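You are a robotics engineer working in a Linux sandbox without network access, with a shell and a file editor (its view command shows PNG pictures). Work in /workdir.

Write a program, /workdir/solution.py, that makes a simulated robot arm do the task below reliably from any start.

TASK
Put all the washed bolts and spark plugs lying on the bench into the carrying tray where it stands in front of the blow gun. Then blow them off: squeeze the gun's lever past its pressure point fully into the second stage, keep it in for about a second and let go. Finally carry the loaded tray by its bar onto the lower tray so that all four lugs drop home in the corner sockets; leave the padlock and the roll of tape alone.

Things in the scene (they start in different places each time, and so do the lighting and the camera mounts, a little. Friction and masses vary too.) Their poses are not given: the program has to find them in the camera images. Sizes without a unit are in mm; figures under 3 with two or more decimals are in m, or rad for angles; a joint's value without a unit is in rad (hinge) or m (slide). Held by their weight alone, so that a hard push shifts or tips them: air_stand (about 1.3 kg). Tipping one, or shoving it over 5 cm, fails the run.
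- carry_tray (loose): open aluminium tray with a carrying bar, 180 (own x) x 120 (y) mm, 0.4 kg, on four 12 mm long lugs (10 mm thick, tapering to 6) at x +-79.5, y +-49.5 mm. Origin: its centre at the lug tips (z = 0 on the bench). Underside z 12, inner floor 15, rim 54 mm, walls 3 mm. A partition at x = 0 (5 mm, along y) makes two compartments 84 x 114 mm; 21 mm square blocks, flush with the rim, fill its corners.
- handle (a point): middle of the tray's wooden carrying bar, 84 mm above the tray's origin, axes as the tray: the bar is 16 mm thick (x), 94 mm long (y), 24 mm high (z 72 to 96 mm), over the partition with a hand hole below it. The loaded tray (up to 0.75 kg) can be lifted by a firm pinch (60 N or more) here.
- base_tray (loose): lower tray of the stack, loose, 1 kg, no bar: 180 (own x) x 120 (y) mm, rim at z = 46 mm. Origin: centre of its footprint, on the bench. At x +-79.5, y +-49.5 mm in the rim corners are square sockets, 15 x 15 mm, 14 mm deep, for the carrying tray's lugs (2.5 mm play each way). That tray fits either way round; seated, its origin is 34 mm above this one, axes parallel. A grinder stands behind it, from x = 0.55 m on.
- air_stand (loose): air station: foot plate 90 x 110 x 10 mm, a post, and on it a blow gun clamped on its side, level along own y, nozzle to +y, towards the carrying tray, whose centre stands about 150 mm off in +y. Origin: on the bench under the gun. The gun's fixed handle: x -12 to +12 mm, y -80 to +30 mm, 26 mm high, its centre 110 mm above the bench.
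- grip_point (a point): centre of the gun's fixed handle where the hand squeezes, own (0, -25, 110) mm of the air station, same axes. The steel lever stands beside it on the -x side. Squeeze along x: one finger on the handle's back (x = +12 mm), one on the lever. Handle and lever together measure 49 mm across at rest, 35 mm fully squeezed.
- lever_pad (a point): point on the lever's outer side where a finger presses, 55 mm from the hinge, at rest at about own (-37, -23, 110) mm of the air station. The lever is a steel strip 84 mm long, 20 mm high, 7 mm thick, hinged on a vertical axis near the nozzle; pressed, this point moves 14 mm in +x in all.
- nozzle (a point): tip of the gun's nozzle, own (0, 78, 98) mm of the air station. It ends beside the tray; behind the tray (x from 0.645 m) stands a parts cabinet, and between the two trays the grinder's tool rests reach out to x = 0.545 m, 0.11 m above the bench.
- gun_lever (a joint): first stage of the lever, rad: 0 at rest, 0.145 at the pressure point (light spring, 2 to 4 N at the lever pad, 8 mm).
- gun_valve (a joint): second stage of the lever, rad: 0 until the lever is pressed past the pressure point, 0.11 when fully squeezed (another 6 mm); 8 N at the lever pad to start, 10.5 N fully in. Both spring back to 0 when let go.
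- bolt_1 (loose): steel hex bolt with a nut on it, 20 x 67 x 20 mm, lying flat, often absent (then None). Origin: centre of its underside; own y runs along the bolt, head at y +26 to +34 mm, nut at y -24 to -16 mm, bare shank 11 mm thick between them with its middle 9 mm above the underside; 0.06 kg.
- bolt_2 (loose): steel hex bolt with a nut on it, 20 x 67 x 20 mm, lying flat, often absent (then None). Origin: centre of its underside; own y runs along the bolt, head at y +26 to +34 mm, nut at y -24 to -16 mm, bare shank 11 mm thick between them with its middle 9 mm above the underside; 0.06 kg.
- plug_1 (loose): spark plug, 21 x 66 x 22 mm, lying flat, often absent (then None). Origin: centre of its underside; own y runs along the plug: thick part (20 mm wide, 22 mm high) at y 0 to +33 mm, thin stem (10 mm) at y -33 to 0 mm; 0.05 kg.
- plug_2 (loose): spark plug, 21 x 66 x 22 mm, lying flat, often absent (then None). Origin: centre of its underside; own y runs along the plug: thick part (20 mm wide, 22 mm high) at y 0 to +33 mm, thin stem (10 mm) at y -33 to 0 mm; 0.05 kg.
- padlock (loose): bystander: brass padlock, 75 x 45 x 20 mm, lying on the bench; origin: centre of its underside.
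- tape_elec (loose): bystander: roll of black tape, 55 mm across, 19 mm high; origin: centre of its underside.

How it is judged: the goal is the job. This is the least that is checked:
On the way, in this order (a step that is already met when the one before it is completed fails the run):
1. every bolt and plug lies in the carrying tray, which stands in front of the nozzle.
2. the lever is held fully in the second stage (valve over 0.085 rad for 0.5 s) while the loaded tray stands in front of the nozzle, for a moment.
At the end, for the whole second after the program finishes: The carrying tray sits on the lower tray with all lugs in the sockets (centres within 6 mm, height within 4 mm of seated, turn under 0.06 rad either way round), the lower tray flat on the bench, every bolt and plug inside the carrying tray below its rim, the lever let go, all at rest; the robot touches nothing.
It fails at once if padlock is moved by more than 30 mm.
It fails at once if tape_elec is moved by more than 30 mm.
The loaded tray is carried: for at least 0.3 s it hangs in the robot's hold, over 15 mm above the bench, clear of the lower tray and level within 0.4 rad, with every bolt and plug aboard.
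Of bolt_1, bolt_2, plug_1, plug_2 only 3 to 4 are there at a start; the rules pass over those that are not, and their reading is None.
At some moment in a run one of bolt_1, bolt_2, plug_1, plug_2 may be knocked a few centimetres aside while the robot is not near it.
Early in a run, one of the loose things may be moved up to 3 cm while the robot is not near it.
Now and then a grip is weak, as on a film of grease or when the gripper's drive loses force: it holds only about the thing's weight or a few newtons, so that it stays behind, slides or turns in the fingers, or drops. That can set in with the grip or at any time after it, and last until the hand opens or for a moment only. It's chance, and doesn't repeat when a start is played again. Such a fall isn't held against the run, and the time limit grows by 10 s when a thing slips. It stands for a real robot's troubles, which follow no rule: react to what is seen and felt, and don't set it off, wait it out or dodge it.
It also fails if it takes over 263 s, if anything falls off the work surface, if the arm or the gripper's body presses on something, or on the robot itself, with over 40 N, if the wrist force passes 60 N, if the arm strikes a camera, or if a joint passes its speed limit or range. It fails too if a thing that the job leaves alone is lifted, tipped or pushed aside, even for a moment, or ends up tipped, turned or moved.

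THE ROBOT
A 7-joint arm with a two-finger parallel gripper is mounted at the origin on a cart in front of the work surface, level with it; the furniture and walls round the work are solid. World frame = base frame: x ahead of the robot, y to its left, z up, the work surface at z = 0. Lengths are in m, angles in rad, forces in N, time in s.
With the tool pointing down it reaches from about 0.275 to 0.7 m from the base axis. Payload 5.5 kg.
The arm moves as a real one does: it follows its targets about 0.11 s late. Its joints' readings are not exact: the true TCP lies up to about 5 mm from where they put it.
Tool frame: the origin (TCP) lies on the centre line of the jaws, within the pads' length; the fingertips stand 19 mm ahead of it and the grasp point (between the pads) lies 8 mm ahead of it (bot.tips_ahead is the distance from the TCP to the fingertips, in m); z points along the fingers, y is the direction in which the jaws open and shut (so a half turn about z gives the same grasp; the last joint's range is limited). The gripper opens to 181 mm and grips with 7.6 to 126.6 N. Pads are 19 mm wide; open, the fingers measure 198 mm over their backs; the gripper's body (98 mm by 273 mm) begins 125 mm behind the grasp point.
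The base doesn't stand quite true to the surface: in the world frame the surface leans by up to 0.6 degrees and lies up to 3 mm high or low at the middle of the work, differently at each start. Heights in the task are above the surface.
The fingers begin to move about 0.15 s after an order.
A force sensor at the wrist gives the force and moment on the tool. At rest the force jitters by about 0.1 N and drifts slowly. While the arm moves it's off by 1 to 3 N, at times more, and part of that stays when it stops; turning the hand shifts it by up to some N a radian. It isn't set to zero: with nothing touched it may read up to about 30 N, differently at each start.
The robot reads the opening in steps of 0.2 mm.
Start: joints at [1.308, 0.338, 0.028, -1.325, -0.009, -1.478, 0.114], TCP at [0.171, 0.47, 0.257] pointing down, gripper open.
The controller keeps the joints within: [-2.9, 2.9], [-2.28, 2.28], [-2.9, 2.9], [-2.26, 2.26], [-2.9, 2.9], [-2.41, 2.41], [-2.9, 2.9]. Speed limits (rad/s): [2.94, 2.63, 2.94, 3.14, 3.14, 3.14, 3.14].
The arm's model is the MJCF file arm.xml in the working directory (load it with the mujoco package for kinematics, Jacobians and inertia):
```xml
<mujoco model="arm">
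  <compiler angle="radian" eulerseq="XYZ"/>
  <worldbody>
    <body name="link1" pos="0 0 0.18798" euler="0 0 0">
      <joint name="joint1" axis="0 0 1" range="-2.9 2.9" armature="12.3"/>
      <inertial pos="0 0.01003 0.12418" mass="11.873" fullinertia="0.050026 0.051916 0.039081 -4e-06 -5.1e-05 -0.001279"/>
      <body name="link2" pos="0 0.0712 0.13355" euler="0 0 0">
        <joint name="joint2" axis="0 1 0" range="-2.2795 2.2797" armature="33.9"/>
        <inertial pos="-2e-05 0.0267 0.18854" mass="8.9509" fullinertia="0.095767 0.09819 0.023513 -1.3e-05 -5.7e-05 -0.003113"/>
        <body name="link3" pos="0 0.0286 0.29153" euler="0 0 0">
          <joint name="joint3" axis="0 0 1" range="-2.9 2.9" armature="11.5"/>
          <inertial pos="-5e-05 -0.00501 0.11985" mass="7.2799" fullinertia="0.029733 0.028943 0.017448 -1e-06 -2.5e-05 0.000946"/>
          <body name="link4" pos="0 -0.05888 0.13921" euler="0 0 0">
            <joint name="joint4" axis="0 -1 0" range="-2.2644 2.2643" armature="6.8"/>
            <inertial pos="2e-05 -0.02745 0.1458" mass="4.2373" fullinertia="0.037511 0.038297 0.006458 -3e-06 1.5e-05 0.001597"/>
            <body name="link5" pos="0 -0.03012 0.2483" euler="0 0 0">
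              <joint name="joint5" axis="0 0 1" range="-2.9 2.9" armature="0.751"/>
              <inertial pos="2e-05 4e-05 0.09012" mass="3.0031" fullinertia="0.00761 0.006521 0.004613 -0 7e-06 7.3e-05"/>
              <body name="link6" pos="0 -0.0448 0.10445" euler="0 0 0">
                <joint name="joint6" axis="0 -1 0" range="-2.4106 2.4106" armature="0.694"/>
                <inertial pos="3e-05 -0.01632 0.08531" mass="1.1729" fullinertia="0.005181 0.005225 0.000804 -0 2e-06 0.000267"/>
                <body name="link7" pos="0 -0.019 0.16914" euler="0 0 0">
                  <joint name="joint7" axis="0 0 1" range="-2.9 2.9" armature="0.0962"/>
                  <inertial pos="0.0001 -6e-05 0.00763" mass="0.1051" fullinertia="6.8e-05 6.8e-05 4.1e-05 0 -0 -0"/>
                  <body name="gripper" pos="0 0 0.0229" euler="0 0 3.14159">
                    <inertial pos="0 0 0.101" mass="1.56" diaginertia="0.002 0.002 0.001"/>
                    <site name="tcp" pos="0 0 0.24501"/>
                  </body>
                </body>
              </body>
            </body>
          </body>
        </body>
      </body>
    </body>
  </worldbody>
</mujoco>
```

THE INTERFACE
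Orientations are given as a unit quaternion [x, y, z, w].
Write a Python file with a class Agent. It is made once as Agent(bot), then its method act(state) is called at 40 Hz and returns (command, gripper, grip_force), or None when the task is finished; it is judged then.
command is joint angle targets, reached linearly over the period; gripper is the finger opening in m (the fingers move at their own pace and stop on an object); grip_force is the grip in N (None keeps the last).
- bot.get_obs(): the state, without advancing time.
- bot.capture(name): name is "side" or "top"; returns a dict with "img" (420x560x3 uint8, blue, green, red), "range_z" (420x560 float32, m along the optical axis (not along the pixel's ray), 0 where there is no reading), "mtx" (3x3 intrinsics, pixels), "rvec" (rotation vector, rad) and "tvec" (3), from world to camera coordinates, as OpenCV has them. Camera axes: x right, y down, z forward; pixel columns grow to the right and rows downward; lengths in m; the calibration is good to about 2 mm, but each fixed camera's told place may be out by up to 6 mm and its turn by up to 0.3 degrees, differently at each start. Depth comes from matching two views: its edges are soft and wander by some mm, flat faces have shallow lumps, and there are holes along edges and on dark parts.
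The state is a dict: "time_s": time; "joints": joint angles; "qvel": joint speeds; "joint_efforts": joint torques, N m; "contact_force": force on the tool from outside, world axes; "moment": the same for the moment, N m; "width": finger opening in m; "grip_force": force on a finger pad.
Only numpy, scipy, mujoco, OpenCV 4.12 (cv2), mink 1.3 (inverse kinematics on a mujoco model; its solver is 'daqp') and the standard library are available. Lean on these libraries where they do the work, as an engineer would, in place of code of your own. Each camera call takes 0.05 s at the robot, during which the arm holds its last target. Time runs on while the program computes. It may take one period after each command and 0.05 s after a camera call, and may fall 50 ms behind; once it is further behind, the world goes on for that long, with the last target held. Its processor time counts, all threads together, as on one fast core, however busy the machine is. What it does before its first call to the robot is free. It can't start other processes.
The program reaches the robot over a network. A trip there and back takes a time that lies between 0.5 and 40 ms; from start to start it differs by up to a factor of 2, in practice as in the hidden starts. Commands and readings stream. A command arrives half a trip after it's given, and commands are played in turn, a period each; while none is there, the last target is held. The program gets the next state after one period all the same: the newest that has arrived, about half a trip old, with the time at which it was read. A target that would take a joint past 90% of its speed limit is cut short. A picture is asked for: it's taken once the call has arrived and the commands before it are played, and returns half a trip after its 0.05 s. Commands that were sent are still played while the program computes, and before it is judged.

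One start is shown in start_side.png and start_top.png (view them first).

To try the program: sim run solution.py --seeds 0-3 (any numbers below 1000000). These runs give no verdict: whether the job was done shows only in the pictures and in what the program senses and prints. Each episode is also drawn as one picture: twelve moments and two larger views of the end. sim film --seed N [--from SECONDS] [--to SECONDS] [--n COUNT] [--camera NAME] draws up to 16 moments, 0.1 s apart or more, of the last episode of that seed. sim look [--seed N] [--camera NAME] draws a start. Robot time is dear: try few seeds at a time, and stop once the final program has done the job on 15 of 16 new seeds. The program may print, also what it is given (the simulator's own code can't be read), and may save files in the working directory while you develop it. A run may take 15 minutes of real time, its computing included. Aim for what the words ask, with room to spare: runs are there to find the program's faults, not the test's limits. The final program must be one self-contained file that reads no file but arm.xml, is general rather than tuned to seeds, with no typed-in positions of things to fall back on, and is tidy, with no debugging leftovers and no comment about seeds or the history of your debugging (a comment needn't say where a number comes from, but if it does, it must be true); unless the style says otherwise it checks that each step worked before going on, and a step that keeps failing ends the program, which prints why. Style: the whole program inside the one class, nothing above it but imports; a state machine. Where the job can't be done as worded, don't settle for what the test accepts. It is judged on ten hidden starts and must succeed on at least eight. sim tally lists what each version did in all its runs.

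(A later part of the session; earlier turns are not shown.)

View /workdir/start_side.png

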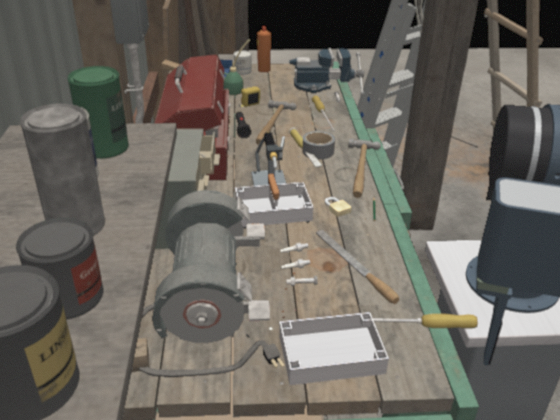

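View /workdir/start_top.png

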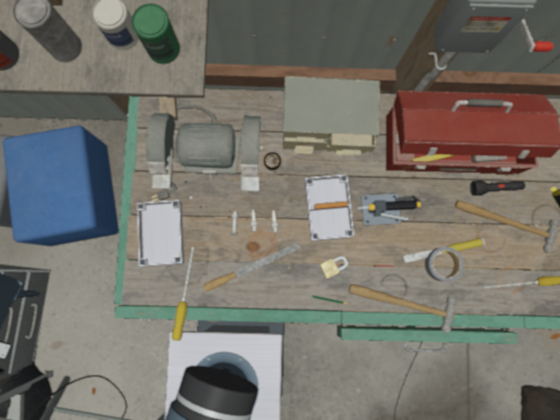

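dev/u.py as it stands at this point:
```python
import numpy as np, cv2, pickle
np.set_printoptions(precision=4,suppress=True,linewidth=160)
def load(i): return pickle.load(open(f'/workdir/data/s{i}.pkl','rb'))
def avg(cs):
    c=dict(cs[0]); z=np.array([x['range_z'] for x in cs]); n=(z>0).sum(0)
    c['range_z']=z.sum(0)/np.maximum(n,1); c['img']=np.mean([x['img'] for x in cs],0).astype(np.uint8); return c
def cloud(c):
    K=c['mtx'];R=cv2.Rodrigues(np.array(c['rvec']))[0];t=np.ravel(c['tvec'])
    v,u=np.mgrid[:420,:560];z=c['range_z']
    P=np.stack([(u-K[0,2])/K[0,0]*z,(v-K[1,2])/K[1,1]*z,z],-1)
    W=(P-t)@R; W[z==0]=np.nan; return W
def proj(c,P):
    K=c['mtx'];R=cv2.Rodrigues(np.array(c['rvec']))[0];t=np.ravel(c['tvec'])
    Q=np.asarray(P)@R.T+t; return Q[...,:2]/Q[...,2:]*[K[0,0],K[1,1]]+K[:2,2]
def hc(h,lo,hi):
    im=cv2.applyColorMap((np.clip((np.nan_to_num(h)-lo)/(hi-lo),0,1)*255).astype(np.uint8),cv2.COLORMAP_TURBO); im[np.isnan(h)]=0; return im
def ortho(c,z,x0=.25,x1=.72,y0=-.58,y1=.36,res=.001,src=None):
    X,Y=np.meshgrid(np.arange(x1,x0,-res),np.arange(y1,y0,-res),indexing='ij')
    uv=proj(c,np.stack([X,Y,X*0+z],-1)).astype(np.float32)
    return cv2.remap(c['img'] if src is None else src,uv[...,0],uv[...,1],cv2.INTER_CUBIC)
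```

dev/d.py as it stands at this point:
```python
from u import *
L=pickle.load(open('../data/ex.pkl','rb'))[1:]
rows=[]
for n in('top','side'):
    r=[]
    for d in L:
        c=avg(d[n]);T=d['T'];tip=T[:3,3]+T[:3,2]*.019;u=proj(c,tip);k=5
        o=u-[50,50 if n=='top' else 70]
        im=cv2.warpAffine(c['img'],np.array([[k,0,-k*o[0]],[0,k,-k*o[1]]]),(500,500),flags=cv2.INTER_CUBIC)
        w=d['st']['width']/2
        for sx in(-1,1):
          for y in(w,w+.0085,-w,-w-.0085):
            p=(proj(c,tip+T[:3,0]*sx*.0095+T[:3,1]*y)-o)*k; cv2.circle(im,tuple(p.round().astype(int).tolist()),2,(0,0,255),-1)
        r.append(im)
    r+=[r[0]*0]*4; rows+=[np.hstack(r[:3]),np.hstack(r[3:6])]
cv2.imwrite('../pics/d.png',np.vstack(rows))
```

```bash
cd /workdir; cat > solution.py <<'E'
import itertools
from collections import Counter
from types import SimpleNamespace

import cv2
import mink
import mujoco
import numpy as np
from scipy import ndimage
from scipy.optimize import least_squares
from scipy.spatial import cKDTree
from scipy.spatial.transform import Rotation


class Agent:
    """Loads the carrying tray, blows the parts off and stacks the tray.

    A state machine: each state_* method yields one command per period and returns the
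    name of the next state. All steps lead back to "survey", which looks at the bench
    and decides from what it sees what is left to do.

    Poses are in the bench frame (z = 0 on the surface), in m and rad:
      things: (x, y, z, yaw, roll, pitch) of their origin;
      hand:   (x, y, z, yaw, lean) of the fingertips. At yaw 0 the jaws open along y;
              lean turns the hand about the jaws' axis, its body towards its own -x.
    """

    PERIOD = 0.025
    TIME_LIMIT = 263.0
    TRIES = {"look": 4, "calibrate": 3, "touch": 4, "pick": 11, "squeeze": 4, "stack": 5}

    # Things.
    TRAY_HALF = np.array([0.090, 0.060])
    TRAY_FLOOR, TRAY_RIM, BAR_UNDERSIDE, BAR_TOP = 0.015, 0.054, 0.072, 0.096
    BASE_RIM, SEATED = 0.046, 0.034
    GUN_HEIGHT, GUN_BACK, GUN_AT_REST, GUN_SQUEEZED = 0.110, 0.012, 0.049, 0.035
    BRASS_SPACING = 0.128
    SLOTS = ((0.047, -0.021), (-0.047, -0.021), (-0.047, 0.021), (0.047, 0.021))
    # Per kind of part: its outline from above (own y and half width, mm), where along
    # it the pads may hold (best first), and its width there.
    KINDS = {
        "bolt": SimpleNamespace(y=(-33, -26, -24, -16, -14, 25, 27, 33),
                                half=(5, 6, 9, 9, 5.5, 5.5, 7, 7),
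                                holds=(0.003, 0.008, -0.002), width=0.011),
        "plug": SimpleNamespace(y=(-33, 2, 7, 15, 19, 33), half=(3.5, 6.5, 10, 10, 6.5, 6),
                                holds=(0.009, 0.014), width=0.020),
    }

    # Hand and motion.
    BODY_HALF, BODY_ABOVE_TIPS = np.array([0.049, 0.1365]), 0.136
    PAD_HALF, FINGER_THICKNESS = 0.0095, 0.0085
    PART_GRIP, GUN_GRIP, TRAY_GRIP = 20.0, 30.0, 100.0
    TRAVEL_Z, PART_CARRY_Z, TRAY_LIFT = 0.16, 0.088, 0.035
    FAST, CARRY, SLOW, CREEP, FEEL = 0.33, 0.15, 0.07, 0.012, 0.004

    # The stretch of bench that is searched, and the cell size of its maps.
    AREA_LOW, AREA_HIGH, CELL = np.array([0.24, -0.66]), np.array([0.72, 0.38]), 0.002

    def __init__(self, bot):
        self.bot = bot
        model = mujoco.MjModel.from_xml_path("arm.xml")
        self.commanded = mink.Configuration(model)
        self.measured = mink.Configuration(model)
        self.tcp_task = mink.FrameTask("tcp", "site", position_cost=1.0, orientation_cost=0.5)
        self.elbow_task = mink.PostureTask(model, cost=[0, 0, 0.01, 0, 0, 0, 0])
        self.elbow_task.set_target(np.zeros(7))
        self.tray_faces = self.tray_model(self.TRAY_FLOOR, self.TRAY_RIM, with_bar=True)
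        self.base_faces = self.tray_model(0.007, self.BASE_RIM, with_bar=False)

        self.bench_rot, self.bench_origin = np.eye(3), np.zeros(3)
        self.hand_offset = np.zeros(3)      # joints' reading minus the camera's, at y = 0
        self.hand_slope = 0.0               # growth of that offset's z along y
        self.obs = self.hand = self.home = None
        self.opening, self.grip = 0.05, self.PART_GRIP
        self.top = self.side = self.backdrop = None
        self.tray = self.base = self.gun = None
        self.parts, self.total, self.filled, self.plan = [], 0, set(), None
        self.calibrated = self.blown = False
        self.tries, self.trouble = Counter(), ""
        self.commands = self.machine()

    def act(self, state):
        self.obs = state
        return next(self.commands, None)

    # ------------------------------------------------------------------ states

    def machine(self):
        state = "start"
        while state not in ("done", "failed"):
            state = yield from getattr(self, "state_" + state)()
        self.say("job done" if state == "done" else "giving up: " + self.trouble)
        yield from self.wait(0.3)

    def say(self, text):
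        print(f"[{self.obs['time_s']:5.1f} s] {text}")

    def setback(self, why, state="survey"):
        self.trouble = why
        self.say(why)
        return state

    def attempt(self, step, state):
        """The state that tries a step, or "failed" once its tries are used up."""
        self.tries[step] += 1
        if self.tries[step] <= self.TRIES[step]:
            return state
        self.trouble = f"'{step}' keeps failing ({self.trouble})"
        return "failed"

    def state_start(self):
        self.commanded.update(self.obs["joints"])
        self.level_bench(self.capture("top", 5))
        self.home = self.hand = self.hand_reading()
        yield from self.wait(0.1)
        return "survey"

    def state_survey(self):
        yield from self.travel(self.home)
        missing = self.look()
        yield from self.wait(0.1)
        if missing:
            return self.attempt("look", self.setback("cannot find " + missing))
        self.tries["look"] = 0
        if not self.calibrated:
            return self.attempt("calibrate", "calibrate")
        if self.parts:
            return self.attempt("pick", "pick")
        if not self.blown:
            return self.attempt("squeeze", "squeeze")
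        if not self.is_seated():
            return self.attempt("stack", "grip_tray")
        return "done"

    def state_calibrate(self):
        """Shows the fingers to the top camera to tie its x and y to the arm's."""
        between = (self.tray[:2] + self.base[:2]) / 2
        spot = between + [-0.09, 0.03 * self.tries["calibrate"]]
        self.opening = 0.06
        yield from self.travel([*spot, 0.08, np.pi / 2, -0.55])
        yield from self.wait(0.7)
        felt = self.hand_reading()
        seen = self.find_fingers(self.capture("top", 3), felt)
        yield from self.move(self.at_height(self.TRAVEL_Z), self.FAST)
        if seen is None:
            return self.setback("the fingers are not seen where they should be")
        self.shift_frame(np.r_[felt[:2] - seen[:2], 0.0])
        return self.attempt("touch", "touch_bench")

    def state_touch_bench(self):
        """Feels for the bench beside each tray to tie the camera's z to the arm's."""
        self.opening = 0.004
        touches = []
        for share in (0.25, 0.72):
            spot = self.free_spot(self.tray[:2] + share * (self.base[:2] - self.tray[:2]), 0.035)
            yield from self.travel([*spot, 0.06, 0.0, 0.0])
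            clear = not self.disturbed("side", np.array([[*spot, 0.01]]), reach=7)
            clear = clear and (yield from self.move(self.at_height(0.015), self.SLOW, guard=8))
            if clear and not (yield from self.feel_down(-0.015, self.FEEL, 2.0)):
                touches.append(self.contact)
                yield from self.move(self.at_height(0.06), self.CARRY)
            else:
                yield from self.travel(self.home)
                self.look()
                return self.attempt("touch", self.setback("no clean touch", "touch_bench"))
        slope, height = np.polyfit(*np.array(touches)[:, 1:3].T, 1)
        self.shift_frame(np.array([0.0, 0.0, height]), slope)
        self.calibrated = True
        return "survey"

    def state_pick(self):
        self.plan = plan = self.plan_pick()
        if plan is None:
            self.trouble = "no part on the bench can be gripped and stowed safely"
            return "failed"
        self.opening, self.grip = plan.opening, self.PART_GRIP
        yield from self.travel(self.at_height(0.055, plan.hand))
        yield from self.wait(0.15)
        if self.disturbed("side", self.spine(plan.part.pose), reach=3):
            return self.setback(f"the {plan.part.kind} has moved")
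        free = yield from self.move(self.at_height(0.027), self.SLOW, guard=8)
        if not (free and (yield from self.feel_down(plan.hand[2], self.CREEP, 3.0))):
            return self.setback(f"a finger met something beside the {plan.part.kind}")
        yield from self.set_jaws(0.0)
        if abs(self.obs["width"] - plan.width) > 0.011 or self.obs["width"] < 0.006:
            yield from self.set_jaws(plan.opening)
            return self.setback(f"the jaws did not close on the {plan.part.kind}")
        return "stow"

    def state_stow(self):
        plan = self.plan
        above = self.at_height(self.PART_CARRY_Z, plan.release)
        gate = above.copy()
        gate[:2] += self.turn(self.tray[3]) @ [0.0, 0.095 - self.SLOTS[plan.slot][1]]
        start = self.at_height(self.PART_CARRY_Z)
        for target in (start, *self.route(start, gate, [0.045, 0.03], 0.07), above):
            if not (yield from self.move(target, self.CARRY, guard=10, holding=True)):
                return self.setback(f"the {plan.part.kind} slipped or caught", "let_go")
        yield from self.move(self.at_height(0.044), self.SLOW / 2, guard=6, holding=True)
        yield from self.feel_down(plan.release[2], self.CREEP, 4.0)
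        yield from self.set_jaws(plan.width + 0.009)
        self.filled.add(plan.slot)
        yield from self.move(self.at_height(0.07), self.SLOW)
        return "survey"

    def state_let_go(self):
        yield from self.set_jaws(self.obs["width"] + 0.012)
        return "survey"

    def state_squeeze(self):
        """Works the lever while the far finger stays on the handle's back."""
        def hand_for(width):
            xy = self.gun[:2] + self.turn(self.gun[3]) @ [self.GUN_BACK - width / 2, 0.0]
            return np.array([*xy, self.GUN_HEIGHT - 0.009, self.gun[3] + np.pi / 2, 0.0])

        def stroke(first, last):
            for width in np.linspace(first, last, 40):
                self.opening = width
                yield self.command(hand_for(width))

        slack = self.GUN_AT_REST + 0.004
        self.opening, self.grip = slack + 0.026, self.GUN_GRIP
        yield from self.travel(self.at_height(0.135, hand_for(slack)))
        if not (yield from self.feel_down(hand_for(slack)[2], 2 * self.CREEP, 4.0)):
            return self.setback("a finger met the top of the gun")
        yield from self.ramp_jaws(slack, 0.7)
        yield from stroke(slack, self.GUN_SQUEEZED)
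        self.opening = 0.0
        began = since = self.obs["time_s"]
        while self.obs["time_s"] - since < 1.0 and since - began < 1.5:
            yield self.command(self.hand)
            if (abs(self.obs["width"] - self.GUN_SQUEEZED) > 0.002
                    or self.obs["grip_force"] < self.GUN_GRIP / 2):
                since = self.obs["time_s"]
        self.blown = self.obs["time_s"] - since >= 1.0
        yield from stroke(self.GUN_SQUEEZED, slack)
        yield from self.set_jaws(slack + 0.026)
        yield from self.move(self.at_height(0.135), self.SLOW)
        return "survey" if self.blown else self.setback("the lever did not stay fully in")

    def state_grip_tray(self):
        tips = self.place(self.tray, [0.0, 0.0, self.BAR_UNDERSIDE - 0.002])
        hand = np.array([*tips, self.tray[3] + np.pi / 2, self.tray[4]])
        self.opening, self.grip = 0.04, self.TRAY_GRIP
        yield from self.travel(self.at_height(tips[2] + 0.038, hand))
        if not (yield from self.feel_down(tips[2], 2 * self.CREEP, 4.0)):
            return self.setback("a finger met the top of the bar")
        yield from self.ramp_jaws(0.014, 0.7)
        yield from self.set_jaws(0.0)
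        if abs(self.obs["width"] - 0.016) > 0.004:
            return self.setback("the jaws did not close on the bar", "let_go")
        return "carry_tray"

    def state_carry_tray(self):
        hold = self.BAR_UNDERSIDE - 0.002
        start = self.at_height(hold + self.TRAY_LIFT)
        above = np.array([*self.base[:2], hold + self.BASE_RIM + 0.016,
                          self.base[3] + np.pi / 2, 0.0])
        gate = above.copy()
        gate[:2] += self.turn(self.base[3]) @ [0.0, -0.15]
        low = self.route(start, self.at_height(start[2], gate), self.TRAY_HALF, 0.06)
        for target in (start, *low, gate, above):
            if not (yield from self.move(target, self.CARRY * 0.7, guard=18, holding=True)):
                return self.setback("the tray slipped or caught", "let_go")
        return "seat_tray"

    def state_seat_tray(self):
        hold = self.BAR_UNDERSIDE - 0.002
        yield from self.wait(0.6)
        self.capture("top", 3), self.capture("side", 3)
        yield from self.move(self.at_height(hold + self.BASE_RIM + 0.006), self.SLOW, guard=8)
        yield from self.feel_down(hold + self.SEATED - 0.006, self.FEEL, 7.0)
        yield from self.set_jaws(0.04)
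        return "survey"

    def is_seated(self):
        error = self.tray - self.base
        return (np.hypot(*error[:2]) < 0.005 and abs(error[2] - self.SEATED) < 0.006
                and abs(error[3]) < 0.05 and np.hypot(*self.tray[4:]) < 0.05)

    # ---------------------------------------------------------------- planning

    def plan_pick(self):
        """The grip, slot and lean that leave most room for the fingers and the body."""
        tall = self.points_above(0.09)
        slots = [i for i in range(len(self.SLOTS)) if i not in self.filled]
        best, best_score = None, -np.inf
        for part in self.parts:
            room, hold, shift, opening = self.best_grip(part)
            for slot, lean, flip in itertools.product(slots, (0.0, 0.1, 0.2), (0, 1)):
                yaw = self.wrap(part.pose[3] - np.pi / 2 + flip * np.pi)
                if abs(yaw) > 2.0:
                    continue
                tips = 0.0025 + self.PAD_HALF * lean
                hand = np.array([*self.place(part.pose, [shift, hold, tips]), yaw, lean])
                x, y = self.SLOTS[slot]
                inside = [x + (-hold if flip else hold), y, self.TRAY_FLOOR + tips + 0.0015]
                release = np.array([*self.place(self.tray, inside), self.tray[3], lean])
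                gap = min(self.body_gap(hand, tall), self.body_gap(release, tall))
                score = room + min(gap, 0.015) - 0.01 * lean - 0.003 * slot
                if gap > 0 and score > best_score:
                    best_score = score
                    best = SimpleNamespace(part=part, hand=hand, release=release, slot=slot,
                                           opening=opening, width=self.KINDS[part.kind].width,
                                           room=room, gap=gap)
        return best

    def best_grip(self, part):
        """Room, place along the part, sideways shift and opening of the freest grip."""
        others = self.own(part.pose, self.low_obstacles(part))[:, :2]
        options = []
        for rank, hold in enumerate(self.KINDS[part.kind].holds):
            sides = []
            for sign in (-1, 1):
                choices = []
                for inner in np.arange(0.011, 0.0235, 0.001):
                    centre = [sign * (inner + self.FINGER_THICKNESS / 2), hold]
                    gap = self.box_gap(others - centre, [self.FINGER_THICKNESS / 2, self.PAD_HALF])
                    choices.append((min(gap.min(), inner - self.KINDS[part.kind].width / 2), inner))
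                sides.append(max(choices))
            (room_a, a), (room_b, b) = sides
            options.append((min(room_a, room_b, 0.008) - 0.001 * rank, hold, (b - a) / 2, a + b))
        return max(options)

    def low_obstacles(self, but=None):
        """Points on everything that a finger near the bench could meet."""
        def patch(pose, half):
            xs, ys = (np.linspace(-h, h, int(h / 0.002) + 1) for h in half)
            return self.place(pose, np.array(list(itertools.product(xs, ys, [0.0]))))

        seen = self.points_above(0.022)
        for pose, half in self.footprints():
            seen = seen[self.box_gap(self.own(pose, seen)[:, :2], half) > 0.01]
        return np.vstack([seen] + [patch(pose, half) for pose, half in self.footprints(but)])

    def footprints(self, but=None):
        return ([(self.tray, self.TRAY_HALF), (self.base, self.TRAY_HALF)]
                + [(part.pose, (0.010, 0.034)) for part in self.parts if part is not but])

    def free_spot(self, wish, radius):
        """The bare place on the bench nearest to a wish where the upright hand fits."""
        low, tall = cKDTree(self.low_obstacles()[:, :2]), self.points_above(0.09)
        blue = self.flat_map(self.top, self.top.img[..., 0], 0.0)
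        bare = ndimage.distance_transform_edt(blue < 1.3 * np.median(blue)) * self.CELL
        steps = np.arange(-0.14, 0.141, 0.007)
        spots = wish + np.array(list(itertools.product(steps, steps)))
        spots = spots[(low.query(spots)[0] > radius) & (self.sample(bare, spots) > 0.02)]
        spots = spots[np.argsort(np.linalg.norm(spots - wish, axis=1))]
        return next((s for s in spots if self.body_gap(np.r_[s, 0, 0, 0], tall) > 0.025), wish)

    def route(self, start, goal, half, height):
        """Waypoints that take a load of some half size round all that is over a height."""
        points = self.points_above(height)
        points = points[self.box_gap(self.own(self.tray, points)[:, :2], self.TRAY_HALF) > 0.015]
        points = np.unique(np.round(points[:, :2] / 0.008), axis=0) * 0.008
        local = [self.turn(yaw).T for yaw in (start[3], goal[3])]
        if half is self.TRAY_HALF:
            half = half[::-1]
        extent = np.max([np.abs(rot.T) @ half for rot in local], axis=0)
        blocked = np.zeros(self.map_shape(), bool)
        cells = np.clip(self.to_cells(points).round().astype(int), 0, np.array(blocked.shape) - 1)
        blocked[tuple(cells.T)] = True
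        blocked = ndimage.maximum_filter(blocked, 2 * (extent / self.CELL).astype(int) + 1)
        room = (ndimage.distance_transform_edt(~blocked)
                - ndimage.distance_transform_edt(blocked)) * self.CELL

        def cost(waypoints):
            legs = list(itertools.pairwise([start[:2]] + [w[:2] for w in waypoints]))
            total = 0.02 * len(legs)
            for a, b in legs:
                lack = np.maximum(0.025 - self.sample(room, np.linspace(a, b, 30)), 0.0)
                total += np.linalg.norm(b - a) * (1 + 400 * lack.mean())
            return total

        detours = [[start + share * (goal - start) + [dx, 0, 0, 0, 0], goal]
                   for share in np.linspace(0.0, 1.0, 11) for dx in np.arange(-0.12, 0.05, 0.01)]
        return min([[goal]] + detours, key=cost)

    def body_gap(self, hand, points):
        local = self.own([*hand[:4], 0.0, -hand[4]], points)
        local[:, 2] = np.minimum(local[:, 2] - self.BODY_ABOVE_TIPS, 0.0)
        return self.box_gap(local, [*self.BODY_HALF, 0.0]).min()

    def points_above(self, height):
        points = self.top.points[::2, ::2].reshape(-1, 3)
        return points[(points[:, 2] > height) & self.in_area(points)]

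    # ------------------------------------------------------------------ motion

    def hand_rotation(self, hand):
        return self.bench_rot @ Rotation.from_euler("ZYX", [hand[3], -hand[4], np.pi]).as_matrix()

    def command(self, hand):
        self.hand = np.array(hand, float)
        rot = self.hand_rotation(hand)
        tips = self.hand[:3] + self.hand_offset + [0.0, 0.0, self.hand_slope * hand[1]]
        tcp = self.bench_rot @ tips + self.bench_origin - rot[:, 2] * self.bot.tips_ahead
        self.tcp_task.set_target(
            mink.SE3.from_rotation_and_translation(mink.SO3.from_matrix(rot), tcp))
        for _ in range(2):
            step = mink.solve_ik(self.commanded, [self.tcp_task, self.elbow_task], 1.0, "daqp", 1e-5)
            self.commanded.integrate_inplace(step, 1.0)
        return self.commanded.q.copy(), self.opening, self.grip

    def hand_reading(self):
        """The hand's pose as the joints read it."""
        self.measured.update(self.obs["joints"])
        tcp = self.measured.get_transform_frame_to_world("tcp", "site").as_matrix()
        tips = tcp[:3, 3] + tcp[:3, 2] * self.bot.tips_ahead
        tips = (tips - self.bench_origin) @ self.bench_rot - self.hand_offset
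        tips[2] -= self.hand_slope * tips[1]
        yaw, pitch, _ = Rotation.from_matrix(self.bench_rot.T @ tcp[:3, :3]).as_euler("ZYX")
        return np.array([*tips, yaw, -pitch])

    def shift_frame(self, offset, slope=0.0):
        """Adds to the calibration without moving the arm."""
        self.hand_offset = self.hand_offset + offset
        self.hand_slope += slope
        self.hand = self.hand - [*offset[:2], offset[2] + slope * self.hand[1], 0.0, 0.0]

    def at_height(self, z, hand=None):
        hand = np.array(self.hand if hand is None else hand, float)
        hand[2] = z
        return hand

    def wait(self, seconds):
        """Holds still; returns the mean wrist force of the last moments."""
        forces = []
        for _ in range(round(seconds / self.PERIOD)):
            yield self.command(self.hand)
            forces.append(self.obs["contact_force"])
        return np.mean(forces[-4:], axis=0)

    def move(self, target, speed, guard=None, holding=False):
        """A smooth straight move; False if it met a force or lost what it held."""
        start, span = self.hand, np.asarray(target) - self.hand
        length, angle = np.linalg.norm(span[:3]), np.abs(span[3:]).max()
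        seconds = max(length / speed, 2.0 * np.sqrt(length), angle / 0.8, np.sqrt(angle))
        swing = abs(np.arctan2(target[1], target[0]) - np.arctan2(start[1], start[0]) - span[3])
        count = int(np.ceil(max(seconds, swing / 1.1) / self.PERIOD))
        rest, trail = self.obs["contact_force"], [start]
        for u in np.linspace(0.0, 1.0, count + 1)[1:]:
            yield self.command(start + span * u ** 3 * (10 - 15 * u + 6 * u * u))
            trail.append(self.hand)
            if guard and np.linalg.norm(self.obs["contact_force"] - rest) > guard + 3 * angle:
                for hand in trail[:-14:-2]:
                    yield self.command(hand)
                return False
        return not holding or self.obs["width"] > 0.005

    def travel(self, target):
        """Up, across above everything in the work area, and down."""
        target = np.asarray(target, float)
        if np.allclose(target, self.hand):
            return
        yield from self.move(self.at_height(max(self.hand[2], self.TRAVEL_Z)), self.FAST)
        yield from self.move(self.at_height(max(target[2], self.TRAVEL_Z), target), self.FAST)
        yield from self.move(target, self.FAST)

    def feel_down(self, z, speed, limit):
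        """Sinks steadily to a height; on meeting a force notes where, backs off, gives False."""
        rest = yield from self.wait(0.3)
        arrived = 0
        while arrived < 6:
            yield self.command(self.at_height(max(z, self.hand[2] - speed * self.PERIOD)))
            arrived += self.hand[2] <= z
            if self.obs["contact_force"][2] - rest[2] > limit:
                self.contact = self.hand_reading()
                yield self.command(self.at_height(self.contact[2] + 0.0003 + 0.3 * speed))
                yield from self.wait(0.15)
                return False
        return True

    def set_jaws(self, opening):
        """Orders an opening and waits until the fingers have stopped."""
        self.opening = opening
        yield from self.wait(0.25)
        widths = []
        while len(widths) < 6 or (np.ptp(widths[-6:]) > 0.0003 and len(widths) < 80):
            yield self.command(self.hand)
            widths.append(self.obs["width"])

    def ramp_jaws(self, opening, seconds):
        for width in np.linspace(self.opening, opening, round(seconds / self.PERIOD)):
            self.opening = width
            yield self.command(self.hand)

    # ---------------------------------------------------------------- geometry

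    @staticmethod
    def wrap(angle, period=2 * np.pi):
        return (angle + period / 2) % period - period / 2

    @staticmethod
    def turn(yaw):
        return np.array([[np.cos(yaw), -np.sin(yaw)], [np.sin(yaw), np.cos(yaw)]])

    @staticmethod
    def rotation(pose):
        return Rotation.from_euler("ZXY", pose[3:]).as_matrix()

    def place(self, pose, points):
        """A thing's own coordinates to the bench's."""
        return np.asarray(points) @ self.rotation(pose).T + pose[:3]

    def own(self, pose, points):
        """The bench's coordinates to a thing's own."""
        return (np.asarray(points) - pose[:3]) @ self.rotation(pose)

    @staticmethod
    def box_gap(points, half):
        return np.linalg.norm(np.maximum(np.abs(points) - half, 0.0), axis=-1)

    def in_area(self, points):
        return np.all((points[..., :2] > self.AREA_LOW) & (points[..., :2] < self.AREA_HIGH), -1)

    def map_shape(self):
        return tuple(np.round((self.AREA_HIGH - self.AREA_LOW) / self.CELL).astype(int).tolist())

    def to_cells(self, xy):
        return (xy - self.AREA_LOW) / self.CELL

    def sample(self, flat, xy):
        return ndimage.map_coordinates(flat, np.moveaxis(self.to_cells(xy), -1, 0), order=1)

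    # ----------------------------------------------------------------- cameras

    def capture(self, name, count):
        """The mean of some pictures, with its projection and points in the bench frame."""
        shots = [self.bot.capture(name) for _ in range(count)]
        depths = np.array([shot["range_z"] for shot in shots])
        readings = (depths > 0).sum(axis=0)
        depth = np.where(readings > 0, depths.sum(axis=0) / np.maximum(readings, 1), np.nan)
        rot = cv2.Rodrigues(np.asarray(shots[0]["rvec"], float))[0]
        eye = (-rot.T @ np.ravel(shots[0]["tvec"]) - self.bench_origin) @ self.bench_rot
        matrix = shots[0]["mtx"] @ rot @ self.bench_rot
        rows, cols = np.indices(depth.shape)
        points = np.dstack([cols * depth, rows * depth, depth]) @ np.linalg.inv(matrix).T + eye
        img = np.mean([shot["img"] for shot in shots], axis=0, dtype=np.float32)
        return SimpleNamespace(img=img, points=points, matrix=matrix, eye=eye)

    @staticmethod
    def project(view, points):
        rays = (points - view.eye) @ view.matrix.T
        return rays[..., :2] / rays[..., 2:]

    def flat_map(self, view, image, z):
        """An image redrawn as a map (rows along x, columns along y) of a level plane."""
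        plane = np.column_stack([[0, self.CELL, 0], [self.CELL, 0, 0],
                                 [*self.AREA_LOW, z] - view.eye])
        return cv2.warpPerspective(np.nan_to_num(image).astype(np.float32), view.matrix @ plane,
                                   self.map_shape()[::-1],
                                   flags=cv2.INTER_LINEAR | cv2.WARP_INVERSE_MAP)

    def blobs(self, mask):
        """Centre, heading, length and width of each patch of a map."""
        labels, _ = ndimage.label(mask)
        for cells in ndimage.value_indices(labels, ignore_value=0).values():
            if len(cells[0]) >= 10:
                xy = np.column_stack(cells) * self.CELL + self.AREA_LOW
                spread, axes = np.linalg.eigh(np.cov(xy.T))
                width, length = np.sqrt(12 * np.abs(spread))
                yield xy.mean(axis=0), np.arctan2(axes[1, 1], axes[0, 1]), length, width

    def level_bench(self, view):
        points = view.points[self.in_area(view.points)]
        terms = np.column_stack([points[:, :2], np.ones(len(points))])
        plane = np.zeros(3)
        for band in (0.025, 0.012, 0.008, 0.006, 0.005, 0.005):
            near = np.abs(terms @ plane - points[:, 2]) < band
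            plane = np.linalg.lstsq(terms[near], points[near, 2], rcond=None)[0]
        self.bench_rot = Rotation.from_rotvec([plane[1], -plane[0], 0.0]).as_matrix()
        self.bench_origin = np.array([0.0, 0.0, plane[2]])

    def disturbed(self, name, points, reach):
        """Whether a camera's picture round some points has changed since the survey."""
        before = getattr(self, name)
        change = np.abs(self.bot.capture(name)["img"][..., 0] - before.img[..., 0]) > 30
        watched = np.zeros(change.shape, np.uint8)
        for pixel in self.project(before, points).round().astype(int).tolist():
            cv2.circle(watched, pixel, reach, 1, -1)
        return change[watched > 0].mean() > 0.1

    # ------------------------------------------------------------- recognition

    def look(self):
        """Finds everything afresh; returns the name of what is missing, if anything."""
        self.top, self.side = self.capture("top", 4), self.capture("side", 1)
        self.tray = self.find_tray()
        if self.tray is None:
            return "the carrying tray"
        self.base = self.find_base()
        if self.base is None:
            return "the lower tray"
        self.gun = self.find_gun()
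        if self.gun is None and not self.blown:
            return "the blow gun"
        self.parts = self.find_parts()
        if self.backdrop is None:
            if not 3 <= len(self.parts) <= 4:
                return "three or four parts"
            self.total, self.backdrop = len(self.parts), self.bare_bench()
        return None

    def warm_blobs(self, z, lowest, highest):
        """Patches of wood or brass between two heights, mapped at height z."""
        blue, _, red = cv2.split(self.flat_map(self.top, self.top.img, z))
        height = ndimage.maximum_filter(self.flat_map(self.top, self.top.points[..., 2], z), 11)
        warm = (red - blue > 0.27 * (red + blue)) & (red > 70)
        return list(self.blobs(warm & (height > lowest) & (height < highest)))

    def find_tray(self):
        """The carrying tray, from its wooden bar."""
        fits = []
        for centre, heading, length, width in self.warm_blobs(self.BAR_TOP, 0.06, 0.17):
            if 0.06 < length < 0.12 and 0.008 < width < 0.03:
                guess = np.array([*centre, 0.0, self.wrap(heading - np.pi / 2, np.pi), 0.0, 0.0])
                fits.append(self.fit([self.top], self.tray_faces, guess, (0, 1, 3)))
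        return max(fits, key=lambda fit: fit.quality).pose if fits else None

    def find_base(self):
        """The lower tray, from its bright floor; where it last was while it is covered."""
        if self.base is not None and np.hypot(*(self.tray - self.base)[:2]) < 0.17:
            return self.base
        blue = self.flat_map(self.top, self.top.img[..., 0], 0.02)
        floors = ndimage.binary_opening(blue > 1.4 * np.median(blue), iterations=5)
        for centre, heading, length, width in self.blobs(floors):
            if (0.14 < length < 0.21 and 0.09 < width < 0.14
                    and np.hypot(*(centre - self.tray[:2])) > 0.11):
                guess = np.array([*centre, 0.0, self.wrap(heading, np.pi), 0.0, 0.0])
                return self.fit([self.top], self.base_faces, guess, (0, 1, 3)).pose
        return None

    def find_gun(self):
        """The gun's grip point, which lies midway between its two brass fittings."""
        brass = [centre for centre, _, length, _ in self.warm_blobs(self.GUN_HEIGHT, 0.05, 0.15)
                 if length < 0.03]
        dark = self.flat_map(self.top, self.top.img.max(axis=2), self.GUN_HEIGHT)
        for front, rear in itertools.permutations(brass, 2):
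            axis = front - rear
            handle = self.sample(dark, np.linspace(rear + 0.15 * axis, rear + 0.6 * axis, 10))
            if (abs(np.hypot(*axis) - self.BRASS_SPACING) < 0.01 and axis[1] > 0
                    and handle.mean() < 0.7 * np.median(dark)):
                yaw = np.arctan2(-axis[0], axis[1])
                return np.array([*(front + rear) / 2, self.GUN_HEIGHT, yaw, 0.0, 0.0])
        return None

    def find_parts(self):
        """Bolts and plugs on the bench: bright streaks with the outline of either."""
        blue = self.top.img[..., 0]
        ground = (cv2.medianBlur(blue.astype(np.uint8), 21) if self.backdrop is None
                  else self.backdrop[..., 0])
        metal = 2.0 * np.median(blue[self.in_area(self.top.points)])
        shine = np.clip((blue - ground) / np.maximum(metal - ground, 0.2 * metal), 0.0, 1.0)
        shine[self.trays_mask() | (self.top.points[..., 2] > 0.05)] = 0.0
        return self.match_parts(self.flat_map(self.top, shine, 0.01))

    def match_parts(self, shine):
        """Parts in a map that is 1 on metal and 0 elsewhere."""
        grid = np.moveaxis(np.mgrid[-22:23, -22:23], 0, -1) * self.CELL
        yaws = np.linspace(0.0, np.pi, 12, endpoint=False)
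        streaks = []
        for yaw in yaws:
            gap = self.box_gap(grid @ self.turn(yaw), [0.005, 0.031])
            core, rim = gap == 0, (gap > 0.004) & (gap < 0.010)
            streaks.append(cv2.filter2D(shine, -1, core / core.sum() - rim / rim.sum()))
        strength, heading = np.max(streaks, axis=0), np.argmax(streaks, axis=0)
        peaks = np.argwhere((strength == ndimage.maximum_filter(strength, 7)) & (strength > 0.3))
        found = []
        for cell in peaks:
            xy, yaw = cell * self.CELL + self.AREA_LOW, yaws[heading[tuple(cell)]]
            found += [self.match_outline(shine, kind, [*xy, yaw + flip])
                      for kind in self.KINDS for flip in (0.0, np.pi)]
        parts = []
        for part in sorted(found, key=lambda part: -part.likeness):
            if part.likeness > 0.8 and all(
                    self.box_gap(self.own(other.pose, part.pose[:3])[:2], [0.009, 0.04]) > 0
                    for other in parts):
                parts.append(part)
        return parts

    def match_outline(self, shine, kind, guess):
        across, along = np.mgrid[-14:15:2, -46:47:2]
        half = np.interp(along, self.KINDS[kind].y, self.KINDS[kind].half)
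        outline = (np.clip(0.5 + (half - np.abs(across)) / 6, 0, 1)
                   * np.clip(0.5 + (33 - np.abs(along)) / 6, 0, 1)).ravel()
        grid = np.column_stack([across.ravel(), along.ravel()]) / 1000

        def unit(values):
            return (values - values.mean()) / (np.linalg.norm(values - values.mean()) + 1e-9)

        def misfit(pose):
            return unit(self.sample(shine, grid @ self.turn(pose[2]).T + pose[:2])) - unit(outline)

        best = least_squares(misfit, guess, x_scale=[0.001, 0.001, 0.04], method="lm", ftol=1e-3)
        pose = np.array([*best.x[:2], 0.0, self.wrap(best.x[2]), 0.0, 0.0])
        return SimpleNamespace(kind=kind, pose=pose, likeness=1.0 - best.cost)

    def spine(self, pose):
        return self.place(pose, np.linspace([0.0, -0.03, 0.01], [0.0, 0.03, 0.01], 13))

    def trays_mask(self):
        """The top picture's pixels that show either tray."""
        mask = np.zeros(self.top.img.shape[:2], np.uint8)
        for pose, faces in ((self.tray, self.tray_faces), (self.base, self.base_faces)):
            pixels = self.project(self.top, self.place(pose, faces.corners.reshape(-1, 3)))
            cv2.fillConvexPoly(mask, cv2.convexHull(pixels.round().astype(np.int32)), 1)
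        return ndimage.binary_dilation(mask)

    def bare_bench(self):
        """The top picture with the trays and the parts painted out."""
        mask = ndimage.binary_dilation(self.trays_mask(), iterations=2).astype(np.uint8)
        for part in self.parts:
            for pixel in self.project(self.top, self.spine(part.pose)).round().astype(int).tolist():
                cv2.circle(mask, pixel, 6, 1, -1)
        return cv2.inpaint(self.top.img.astype(np.uint8), mask, 3, cv2.INPAINT_TELEA).astype(float)

    def find_fingers(self, view, hand):
        """Where the top camera sees the fingertips, or None."""
        before, now = self.top.img[..., 2], view.img[..., 2]
        cover = self.flat_map(view, np.clip((before - now) / np.maximum(before - 45, 20), 0, 1),
                              hand[2])
        canvas = np.zeros(np.multiply(now.shape, 4), np.uint8)
        for side in (-1, 1):
            corners = [(x, side * (self.obs["width"] / 2 + back * thickness), z)
                       for x in (-self.PAD_HALF, self.PAD_HALF) for back in (0, 1)
                       for z, thickness in ((0.0, 0.006), (0.125, 0.014))]
            pixels = self.project(view, self.place([*hand[:4], 0.0, -hand[4]], corners))
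            hull = cv2.convexHull(((pixels * 4 + 1.5) * 16).round().astype(np.int32))
            cv2.fillConvexPoly(canvas, hull, 255, shift=4)
        drawn = self.flat_map(view, self.soften(canvas, 4) / 255, hand[2])
        window = hand[:2] + np.moveaxis(np.mgrid[-0.05:0.05:0.001, -0.025:0.022:0.001], 0, -1)
        expected = self.sample(drawn, window).ravel()

        def misfit(shift):
            return self.sample(cover, window + shift).ravel() - expected

        steps = np.arange(-0.021, 0.022, 0.003)
        rough = min(itertools.product(steps, steps), key=lambda shift: np.sum(misfit(shift) ** 2))
        best = least_squares(lambda xy: misfit(xy - 1.0), np.add(rough, 1.0), diff_step=3e-4,
                             x_scale=0.001)
        good = 2 * best.cost < 0.3 * np.sum(expected ** 2)
        return hand[:2] + best.x - 1.0 if good else None

    # ----------------------------------------------------------- model fitting

    @staticmethod
    def tray_model(floor, rim, with_bar):
        """A tray's faces, with a shade number for each set of faces that look alike."""
        floor, rim = floor * 1000, rim * 1000
        metal, socket, wood = 0, 5, 6
        boxes = [((-90, 90), (-60, 60), (12 if with_bar else 0, floor), metal)]
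        lower, upper = (floor, rim - 14), (rim - 14, rim)
        for s, z in itertools.product((-1, 1), (lower, upper)):
            boxes += [((87 * s, 90 * s), (-39, 39), z, metal),
                      ((-69, 69), (57 * s, 60 * s), z, metal)]
        for s, t in itertools.product((-1, 1), repeat=2):
            boxes.append(((69 * s, 90 * s), (39 * t, 60 * t), lower, socket))
            for x0, x1, y0, y1 in ((69, 72, 39, 60), (87, 90, 39, 60),
                                   (69, 90, 39, 42), (69, 90, 57, 60)):
                boxes.append(((x0 * s, x1 * s), (y0 * t, y1 * t), upper, metal))
        if with_bar:
            boxes += [((-2.5, 2.5), (-57, 57), z, metal) for z in (lower, upper)]
            boxes.append(((-8, 8), (-47, 47), (72, 96), wood))
        corners, normals, shades, layers = [], [], [], []
        for *spans, stuff in boxes:
            for number, (axis, end) in enumerate(((2, 1), (0, 0), (0, 1), (1, 0), (1, 1))):
                ends = np.roll([(end, 0, 0), (end, 1, 0), (end, 1, 1), (end, 0, 1)], axis, axis=1)
                corners.append(np.sort(spans)[np.arange(3), ends] / 1000)
                normals.append(np.eye(3)[axis] * (2 * end - 1))
                shades.append(stuff if stuff == wood or axis == 2 else number)
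                layers.append(spans[2][1] + (0.5 if axis == 2 else 0.0))
        return SimpleNamespace(corners=np.array(corners), normals=np.array(normals),
                               shades=np.array(shades), layers=np.array(layers))

    @staticmethod
    def soften(canvas, scale):
        """An enlarged drawing as the camera would see it."""
        small = cv2.resize(canvas, None, fx=1 / scale, fy=1 / scale, interpolation=cv2.INTER_AREA)
        return cv2.GaussianBlur(small.astype(np.float32), (0, 0), 0.7)

    def draw(self, view, faces, pose, corner, size):
        """Per pixel of a window, the share of each shade; the last is the background."""
        corners = self.place(pose, faces.corners)
        sight = corners.mean(axis=1) - view.eye
        facing = np.sum(sight * (faces.normals @ self.rotation(pose).T), axis=1) < 0
        order = np.lexsort((-np.linalg.norm(sight, axis=1), faces.layers))
        quads = (((self.project(view, corners) - corner) * 4 + 1.5) * 16).round().astype(np.int32)
        canvas = np.full(size[::-1] * 4, 7, np.uint8)
        for face in order[facing[order]]:
            cv2.fillConvexPoly(canvas, quads[face], int(faces.shades[face]), shift=4)
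        return np.dstack([self.soften(cv2.compare(canvas, shade, cv2.CMP_EQ), 4)
                          for shade in range(8)]) / 255

    def fit(self, views, faces, guess, free):
        """Refines some coordinates of a pose until the drawn model matches the pictures."""
        pose, free = np.array(guess, float), list(free)
        nudges = np.diag([0.001, 0.001, 0.002, 0.012, 0.02, 0.02])[free]
        windows = []
        for view in views:
            pixels = self.project(view, self.place(pose, faces.corners.reshape(-1, 3)))
            corner = np.maximum(pixels.min(axis=0).astype(int) - 6, 0)
            end = np.minimum(pixels.max(axis=0).astype(int) + 8, view.img.shape[1::-1])
            crop = np.s_[corner[1]:end[1], corner[0]:end[0]]
            hidden = view.points[crop][..., 2] > pose[2] + self.BAR_TOP + 0.03
            shown = ~ndimage.binary_dilation(hidden, iterations=4)
            windows.append((view, corner, end - corner, shown, view.img[crop][shown]))
        for _ in range(15):
            rows, errors, spread = [], [], []
            for view, corner, size, shown, seen in windows:
                def shares(at):
                    return self.draw(view, faces, at, corner, size)[shown]

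                mix, weight = shares(pose), np.ones((len(seen), 1))
                for _ in range(3):
                    colours = np.linalg.lstsq(mix * weight, seen * weight, rcond=1e-3)[0]
                    colours = np.clip(colours, 0, 255)
                    error = seen - mix @ colours
                    weight = (1 + np.mean(error ** 2, axis=1, keepdims=True) / 20 ** 2) ** -0.5
                rows.append(np.column_stack([
                    ((shares(pose + nudge) - shares(pose - nudge)) @ colours * weight).ravel() / 2
                    for nudge in nudges]))
                errors.append((error * weight).ravel())
                spread.append(((seen - seen.mean(axis=0)) * weight).ravel())
            step = np.linalg.lstsq(np.vstack(rows), np.concatenate(errors), rcond=None)[0]
            pose += np.clip(step, -4, 4) @ nudges
            if np.abs(step).max() < 0.1:
                break
        quality = 1 - np.var(np.concatenate(errors)) / np.var(np.concatenate(spread))
        return SimpleNamespace(pose=pose, quality=quality)
E
cat > dev/off.py <<'E'
import sys,os,time; sys.path[:0]=['/workdir','/workdir/dev']; os.chdir('/workdir')
from u import *
from solution import Agent
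class Bot:
    tips_ahead=.019
    def __init__(s,d): s.d=d; s.i=0
    def capture(s,n): s.i+=1; return s.d[n][s.i%len(s.d[n])]
if __name__=='__main__':
  for i in range(12):
    a=Agent(Bot(load(i))); a.level_bench(a.capture('top',5)); t=time.process_time(); m=a.look()
    print(i,m,'%.2fs'%(time.process_time()-t),a.tray[[0,1,3]],a.base[[0,1,3]],a.gun[[0,1,3]],a.own(a.gun,a.tray[:3])[:2])
    print('    ',[(p.kind,p.pose[[0,1,3]].round(3).tolist(),round(float(p.likeness),2)) for p in a.parts])
    f=a.fit([a.top],a.tray_faces,a.tray,range(6));g=a.fit([a.top],a.base_faces,a.base,range(6));h=a.fit([a.side],a.base_faces,a.base,(0,1,3))
    print('    6dof',f.pose-a.tray,round(f.quality,2),g.pose-a.base,round(g.quality,2),'side',(h.pose-a.base)[[0,1,3]],round(h.quality,2))
    p=a.plan_pick(); print('    plan',p.slot,p.hand,p.opening,p.room,p.gap,[a.free_spot(a.tray[:2]+s*(a.base-a.tray)[:2],.035) for s in(.25,.72)])
  L=pickle.load(open('data/ex.pkl','rb')); b=Bot(L[0]); a=Agent(b); a.level_bench(a.capture('top',3)); a.look()
  for d in L[1:3]:
    b.d=d;a.obs=d['st'];h=a.hand_reading();t=time.process_time();print(h,a.find_fingers(a.capture('top',3),h)-h[:2],time.process_time()-t)
E
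python dev/off.py
```

```text
0 None 0.59s [ 0.5549 -0.3002 -0.0637] [ 0.4232  0.2052 -0.1537] [ 0.5207 -0.4729 -0.0923] [0.0182 0.1751]
     [('plug', [0.493, -0.074, 1.749], 0.97), ('bolt', [0.479, -0.139, 1.537], 0.97), ('plug', [0.459, -0.018, 1.606], 0.96), ('bolt', [0.383, -0.542, -2.863], 0.81)]
    6dof [ 0.0033 -0.0021 -0.0097  0.0018 -0.0146 -0.0428] 0.97 [ 0.0004  0.0008 -0.0004 -0.0002  0.0236 -0.0057] 0.97 side [-0.0008  0.0105  0.0213] 0.95
    plan 0 [ 0.4765 -0.1389  0.0034 -0.0341  0.1   ] 0.04600000000000002 0.008 0.018904682834389702 [array([ 0.494 , -0.1878]), array([0.4601, 0.0637])]
1 three or four parts 0.60s [ 0.5217 -0.2806  0.0305] [ 0.4206  0.1851 -0.0934] [ 0.507  -0.4477  0.0146] [0.0172 0.1669]
     [('plug', [0.453, -0.125, 1.43], 0.97), ('plug', [0.477, -0.071, 1.455], 0.97), ('bolt', [0.482, 0.055, 1.627], 0.96), ('bolt', [0.469, -0.005, 1.72], 0.95), ('bolt', [0.377, -0.535, -2.855], 0.82)]
    6dof [ 0.0029 -0.0021 -0.0105  0.0009 -0.0215 -0.0314] 0.95 [ 0.0008  0.0019 -0.0059 -0.001   0.021  -0.0074] 0.95 side [ 0.0043 -0.0033 -0.0003] 0.96
    plan 0 [ 0.4438 -0.1234  0.0025 -0.1412  0.    ] 0.04600000000000002 0.008 0.02230037577888229 [array([ 0.4894, -0.1782]), array([0.4139, 0.0337])]
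2 three or four parts 0.59s [ 0.5406 -0.2985 -0.1538] [ 0.4168  0.1963 -0.1054] [ 0.5142 -0.4703 -0.0746] [0.0136 0.1733]
     [('bolt', [0.471, -0.131, 1.439], 0.96), ('plug', [0.482, 0.052, 1.601], 0.96), ('plug', [0.497, -0.071, 1.651], 0.95), ('bolt', [0.469, -0.012, 1.624], 0.94), ('bolt', [0.385, -0.541, -2.857], 0.81)]
    6dof [ 0.0029 -0.0025 -0.0101  0.0001 -0.0239 -0.037 ] 0.95 [ 0.0001  0.0007 -0.0002 -0.0001  0.0228  0.0007] 0.96 side [ 0.0055  0.0132 -0.0039] 0.93
    plan 0 [ 0.4679 -0.131   0.0025 -0.132   0.    ] 0.04500000000000002 0.008 0.024178123988490955 [array([ 0.5027, -0.1818]), array([0.4165, 0.0788])]
3 None 0.58s [ 0.5059 -0.3087 -0.0309] [ 0.422   0.17   -0.0027] [ 0.5067 -0.4787  0.0342] [0.0051 0.1699]
     [('plug', [0.465, -0.139, 1.682], 0.96), ('plug', [0.454, -0.016, 1.485], 0.96), ('bolt', [0.491, 0.041, 1.741], 0.95), ('bolt', [0.381, -0.547, -2.857], 0.82)]
    6dof [ 0.0016 -0.     -0.0012  0.0046  0.0061 -0.0364] 0.96 [ 0.0009  0.001  -0.0017 -0.0027  0.0242 -0.0188] 0.96 side [0.0017 0.0088 0.0028] 0.97
    plan 0 [ 0.4558 -0.1401  0.0025  0.1115  0.    ] 0.04600000000000002 0.008 0.027175958237917394 [array([ 0.485, -0.189]), array([0.4175, 0.036 ])]
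4 three or four parts 0.65s [ 0.5495 -0.2949 -0.1409] [ 0.4242  0.1971 -0.0123] [ 0.5216 -0.4644 -0.0781] [0.0146 0.1712]
     [('plug', [0.462, -0.128, 1.758], 0.97), ('plug', [0.49, -0.066, 1.406], 0.97), ('bolt', [0.47, -0.005, 1.604], 0.97), ('bolt', [0.48, 0.05, 1.501], 0.96), ('bolt', [0.375, -0.541, -2.86], 0.81)]
    6dof [ 0.0015 -0.0009  0.0004  0.0014 -0.0181 -0.0433] 0.97 [ 0.0003 -0.0015  0.0092 -0.0041  0.0262 -0.0257] 0.97 side [ 0.0022 -0.0153 -0.0001] 0.95
    plan 0 [ 0.4671 -0.0054  0.0034  0.0333  0.1   ] 0.042000000000000016 0.008 0.01872451714429864 [array([ 0.4832, -0.1719]), array([0.4593, 0.1013])]
5 three or four parts 0.62s [ 0.5315 -0.2868 -0.1194] [ 0.4074  0.2063 -0.0846] [ 0.5224 -0.4561 -0.0346] [0.0032 0.1695]
     [('plug', [0.465, -0.13, 1.738], 0.98), ('plug', [0.468, -0.018, 1.372], 0.97), ('bolt', [0.487, 0.048, 1.382], 0.96), ('bolt', [0.48, -0.075, 1.694], 0.96), ('bolt', [0.38, -0.542, -2.864], 0.82)]
    6dof [ 0.0035 -0.0027 -0.0129  0.0002 -0.0234 -0.0381] 0.96 [ 0.0011  0.0024 -0.007  -0.0021  0.0243 -0.012 ] 0.96 side [0.0003 0.005  0.0096] 0.97
    plan 0 [ 0.456  -0.132   0.0025  0.1677  0.    ] 0.04500000000000002 0.008 0.02269561574311127 [array([ 0.4935, -0.1775]), array([0.4211, 0.0752])]
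6 None 0.55s [ 0.5456 -0.2849 -0.1624] [ 0.4207  0.1996 -0.1016] [ 0.5264 -0.4586 -0.0767] [0.0059 0.1747]
     [('plug', [0.48, -0.077, 1.442], 0.97), ('plug', [0.48, 0.05, 1.658], 0.97), ('bolt', [0.461, -0.133, 1.484], 0.96), ('bolt', [0.382, -0.546, -2.854], 0.82)]
    6dof [ 0.0019 -0.0016 -0.0042 -0.0005 -0.0215 -0.0342] 0.96 [ 0.0006  0.0003  0.001  -0.0034  0.023  -0.0176] 0.95 side [ 0.0013  0.0019 -0.0034] 0.97
    plan 0 [ 0.4584 -0.1332  0.0025 -0.0872  0.    ] 0.04500000000000002 0.008 0.01840018545104656 [array([ 0.4514, -0.1778]), array([0.4416, 0.0919])]
7 None 0.58s [ 0.5356 -0.2811 -0.0004] [ 0.4232  0.1881 -0.0626] [ 0.5202 -0.4561 -0.038 ] [0.0088 0.1755]
     [('plug', [0.493, -0.073, 1.745], 0.97), ('bolt', [0.471, 0.045, 1.586], 0.97), ('bolt', [0.46, -0.018, 1.769], 0.96), ('bolt', [0.382, -0.546, -2.851], 0.81)]
    6dof [ 0.0011 -0.0004  0.0002  0.0019 -0.0112 -0.0308] 0.96 [ 0.0005  0.0001  0.0017 -0.0027  0.021  -0.0168] 0.96 side [ 0.001   0.0019 -0.0024] 0.97
    plan 0 [ 0.4838 -0.0746  0.0025  0.1742  0.    ] 0.04600000000000002 0.008 0.01705250411550288 [array([ 0.4935, -0.1638]), array([0.4406, 0.0918])]
8 None 0.59s [ 0.5209 -0.2844  0.0378] [ 0.407   0.1844 -0.074 ] [ 0.5132 -0.4551  0.074 ] [0.0203 0.1696]
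     [('bolt', [0.476, -0.078, 1.539], 0.96), ('plug', [0.476, -0.022, 1.474], 0.96), ('bolt', [0.459, -0.142, 1.622], 0.95), ('bolt', [0.38, -0.546, -2.88], 0.82)]
    6dof [ 0.0036 -0.0022 -0.0125  0.0026 -0.0155 -0.0384] 0.97 [ 0.0003  0.0009 -0.0014 -0.0003  0.0196 -0.0037] 0.97 side [0.     0.005  0.0002] 0.98
    plan 0 [ 0.4728 -0.0788  0.0025 -0.0322  0.    ] 0.04400000000000002 0.008 0.03401478920903383 [array([ 0.4924, -0.1882]), array([0.4389, 0.0532])]
9 three or four parts 0.95s [ 0.5378 -0.2951  0.1219] [ 0.412   0.1886 -0.1342] [ 0.5328 -0.4709  0.0656] [0.0165 0.1751]
     [('plug', [0.467, -0.01, 1.755], 0.97), ('bolt', [0.484, -0.071, 1.685], 0.96), ('bolt', [0.498, 0.051, 1.662], 0.96), ('plug', [0.46, -0.13, 1.585], 0.95), ('bolt', [0.386, -0.541, -2.847], 0.81)]
    6dof [ 0.003  -0.0019 -0.0088  0.0015 -0.0251 -0.0346] 0.96 [ 0.0006  0.0016 -0.0038 -0.001   0.0239 -0.0064] 0.96 side [-0.0017  0.012   0.012 ] 0.96
    plan 0 [ 0.4584 -0.0119  0.0025  0.1845  0.    ] 0.04600000000000002 0.008 0.015333957401088035 [array([ 0.4994, -0.1742]), array([0.4262, 0.0532])]
10 None 0.91s [ 0.5497 -0.3066 -0.0178] [ 0.4162  0.2092 -0.0485] [ 0.5276 -0.4735 -0.06  ] [0.0121 0.1679]
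     [('plug', [0.483, 0.046, 1.744], 0.97), ('bolt', [0.47, -0.13, 1.732], 0.96), ('bolt', [0.474, -0.07, 1.745], 0.96), ('bolt', [0.38, -0.541, -2.854], 0.82)]
    6dof [ 0.0023 -0.0015 -0.0046  0.0019 -0.0196 -0.0363] 0.96 [-0.      0.0004  0.0006 -0.0006  0.0189  0.0006] 0.97 side [-0.0004  0.0035  0.0031] 0.97
    plan 0 [ 0.4666 -0.1301  0.0034  0.1616  0.1   ] 0.04600000000000002 0.008 0.020688438995957265 [array([ 0.4954, -0.1777]), array([0.4466, 0.0858])]
11 None 0.88s [ 0.5175 -0.2922 -0.1523] [0.4205 0.192  0.0053] [ 0.4987 -0.4663 -0.0844] [0.0041 0.175 ]
     [('plug', [0.463, -0.137, 1.68], 0.96), ('plug', [0.477, -0.075, 1.542], 0.95), ('bolt', [0.471, -0.018, 1.69], 0.95), ('bolt', [0.374, -0.543, -2.855], 0.81)]
    6dof [ 0.0033 -0.0027 -0.0119  0.0005 -0.024  -0.0406] 0.95 [ 0.0003  0.0014 -0.0032  0.0006  0.0223  0.0036] 0.96 side [ 0.0117  0.0005 -0.0237] 0.93
    plan 0 [ 0.4537 -0.138   0.0025  0.1092  0.    ] 0.04600000000000002 0.008 0.02756048187746164 [array([ 0.4933, -0.1851]), array([0.4477, 0.0564])]
[ 0.4294  0.0429  0.2258  1.5705 -0.457 ] [ 0.0026 -0.0016] 0.04781943400000088
[ 0.4     0.0426  0.1261  1.5702 -0.4563] [ 0.0024 -0.001 ] 0.04647574199999838
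```

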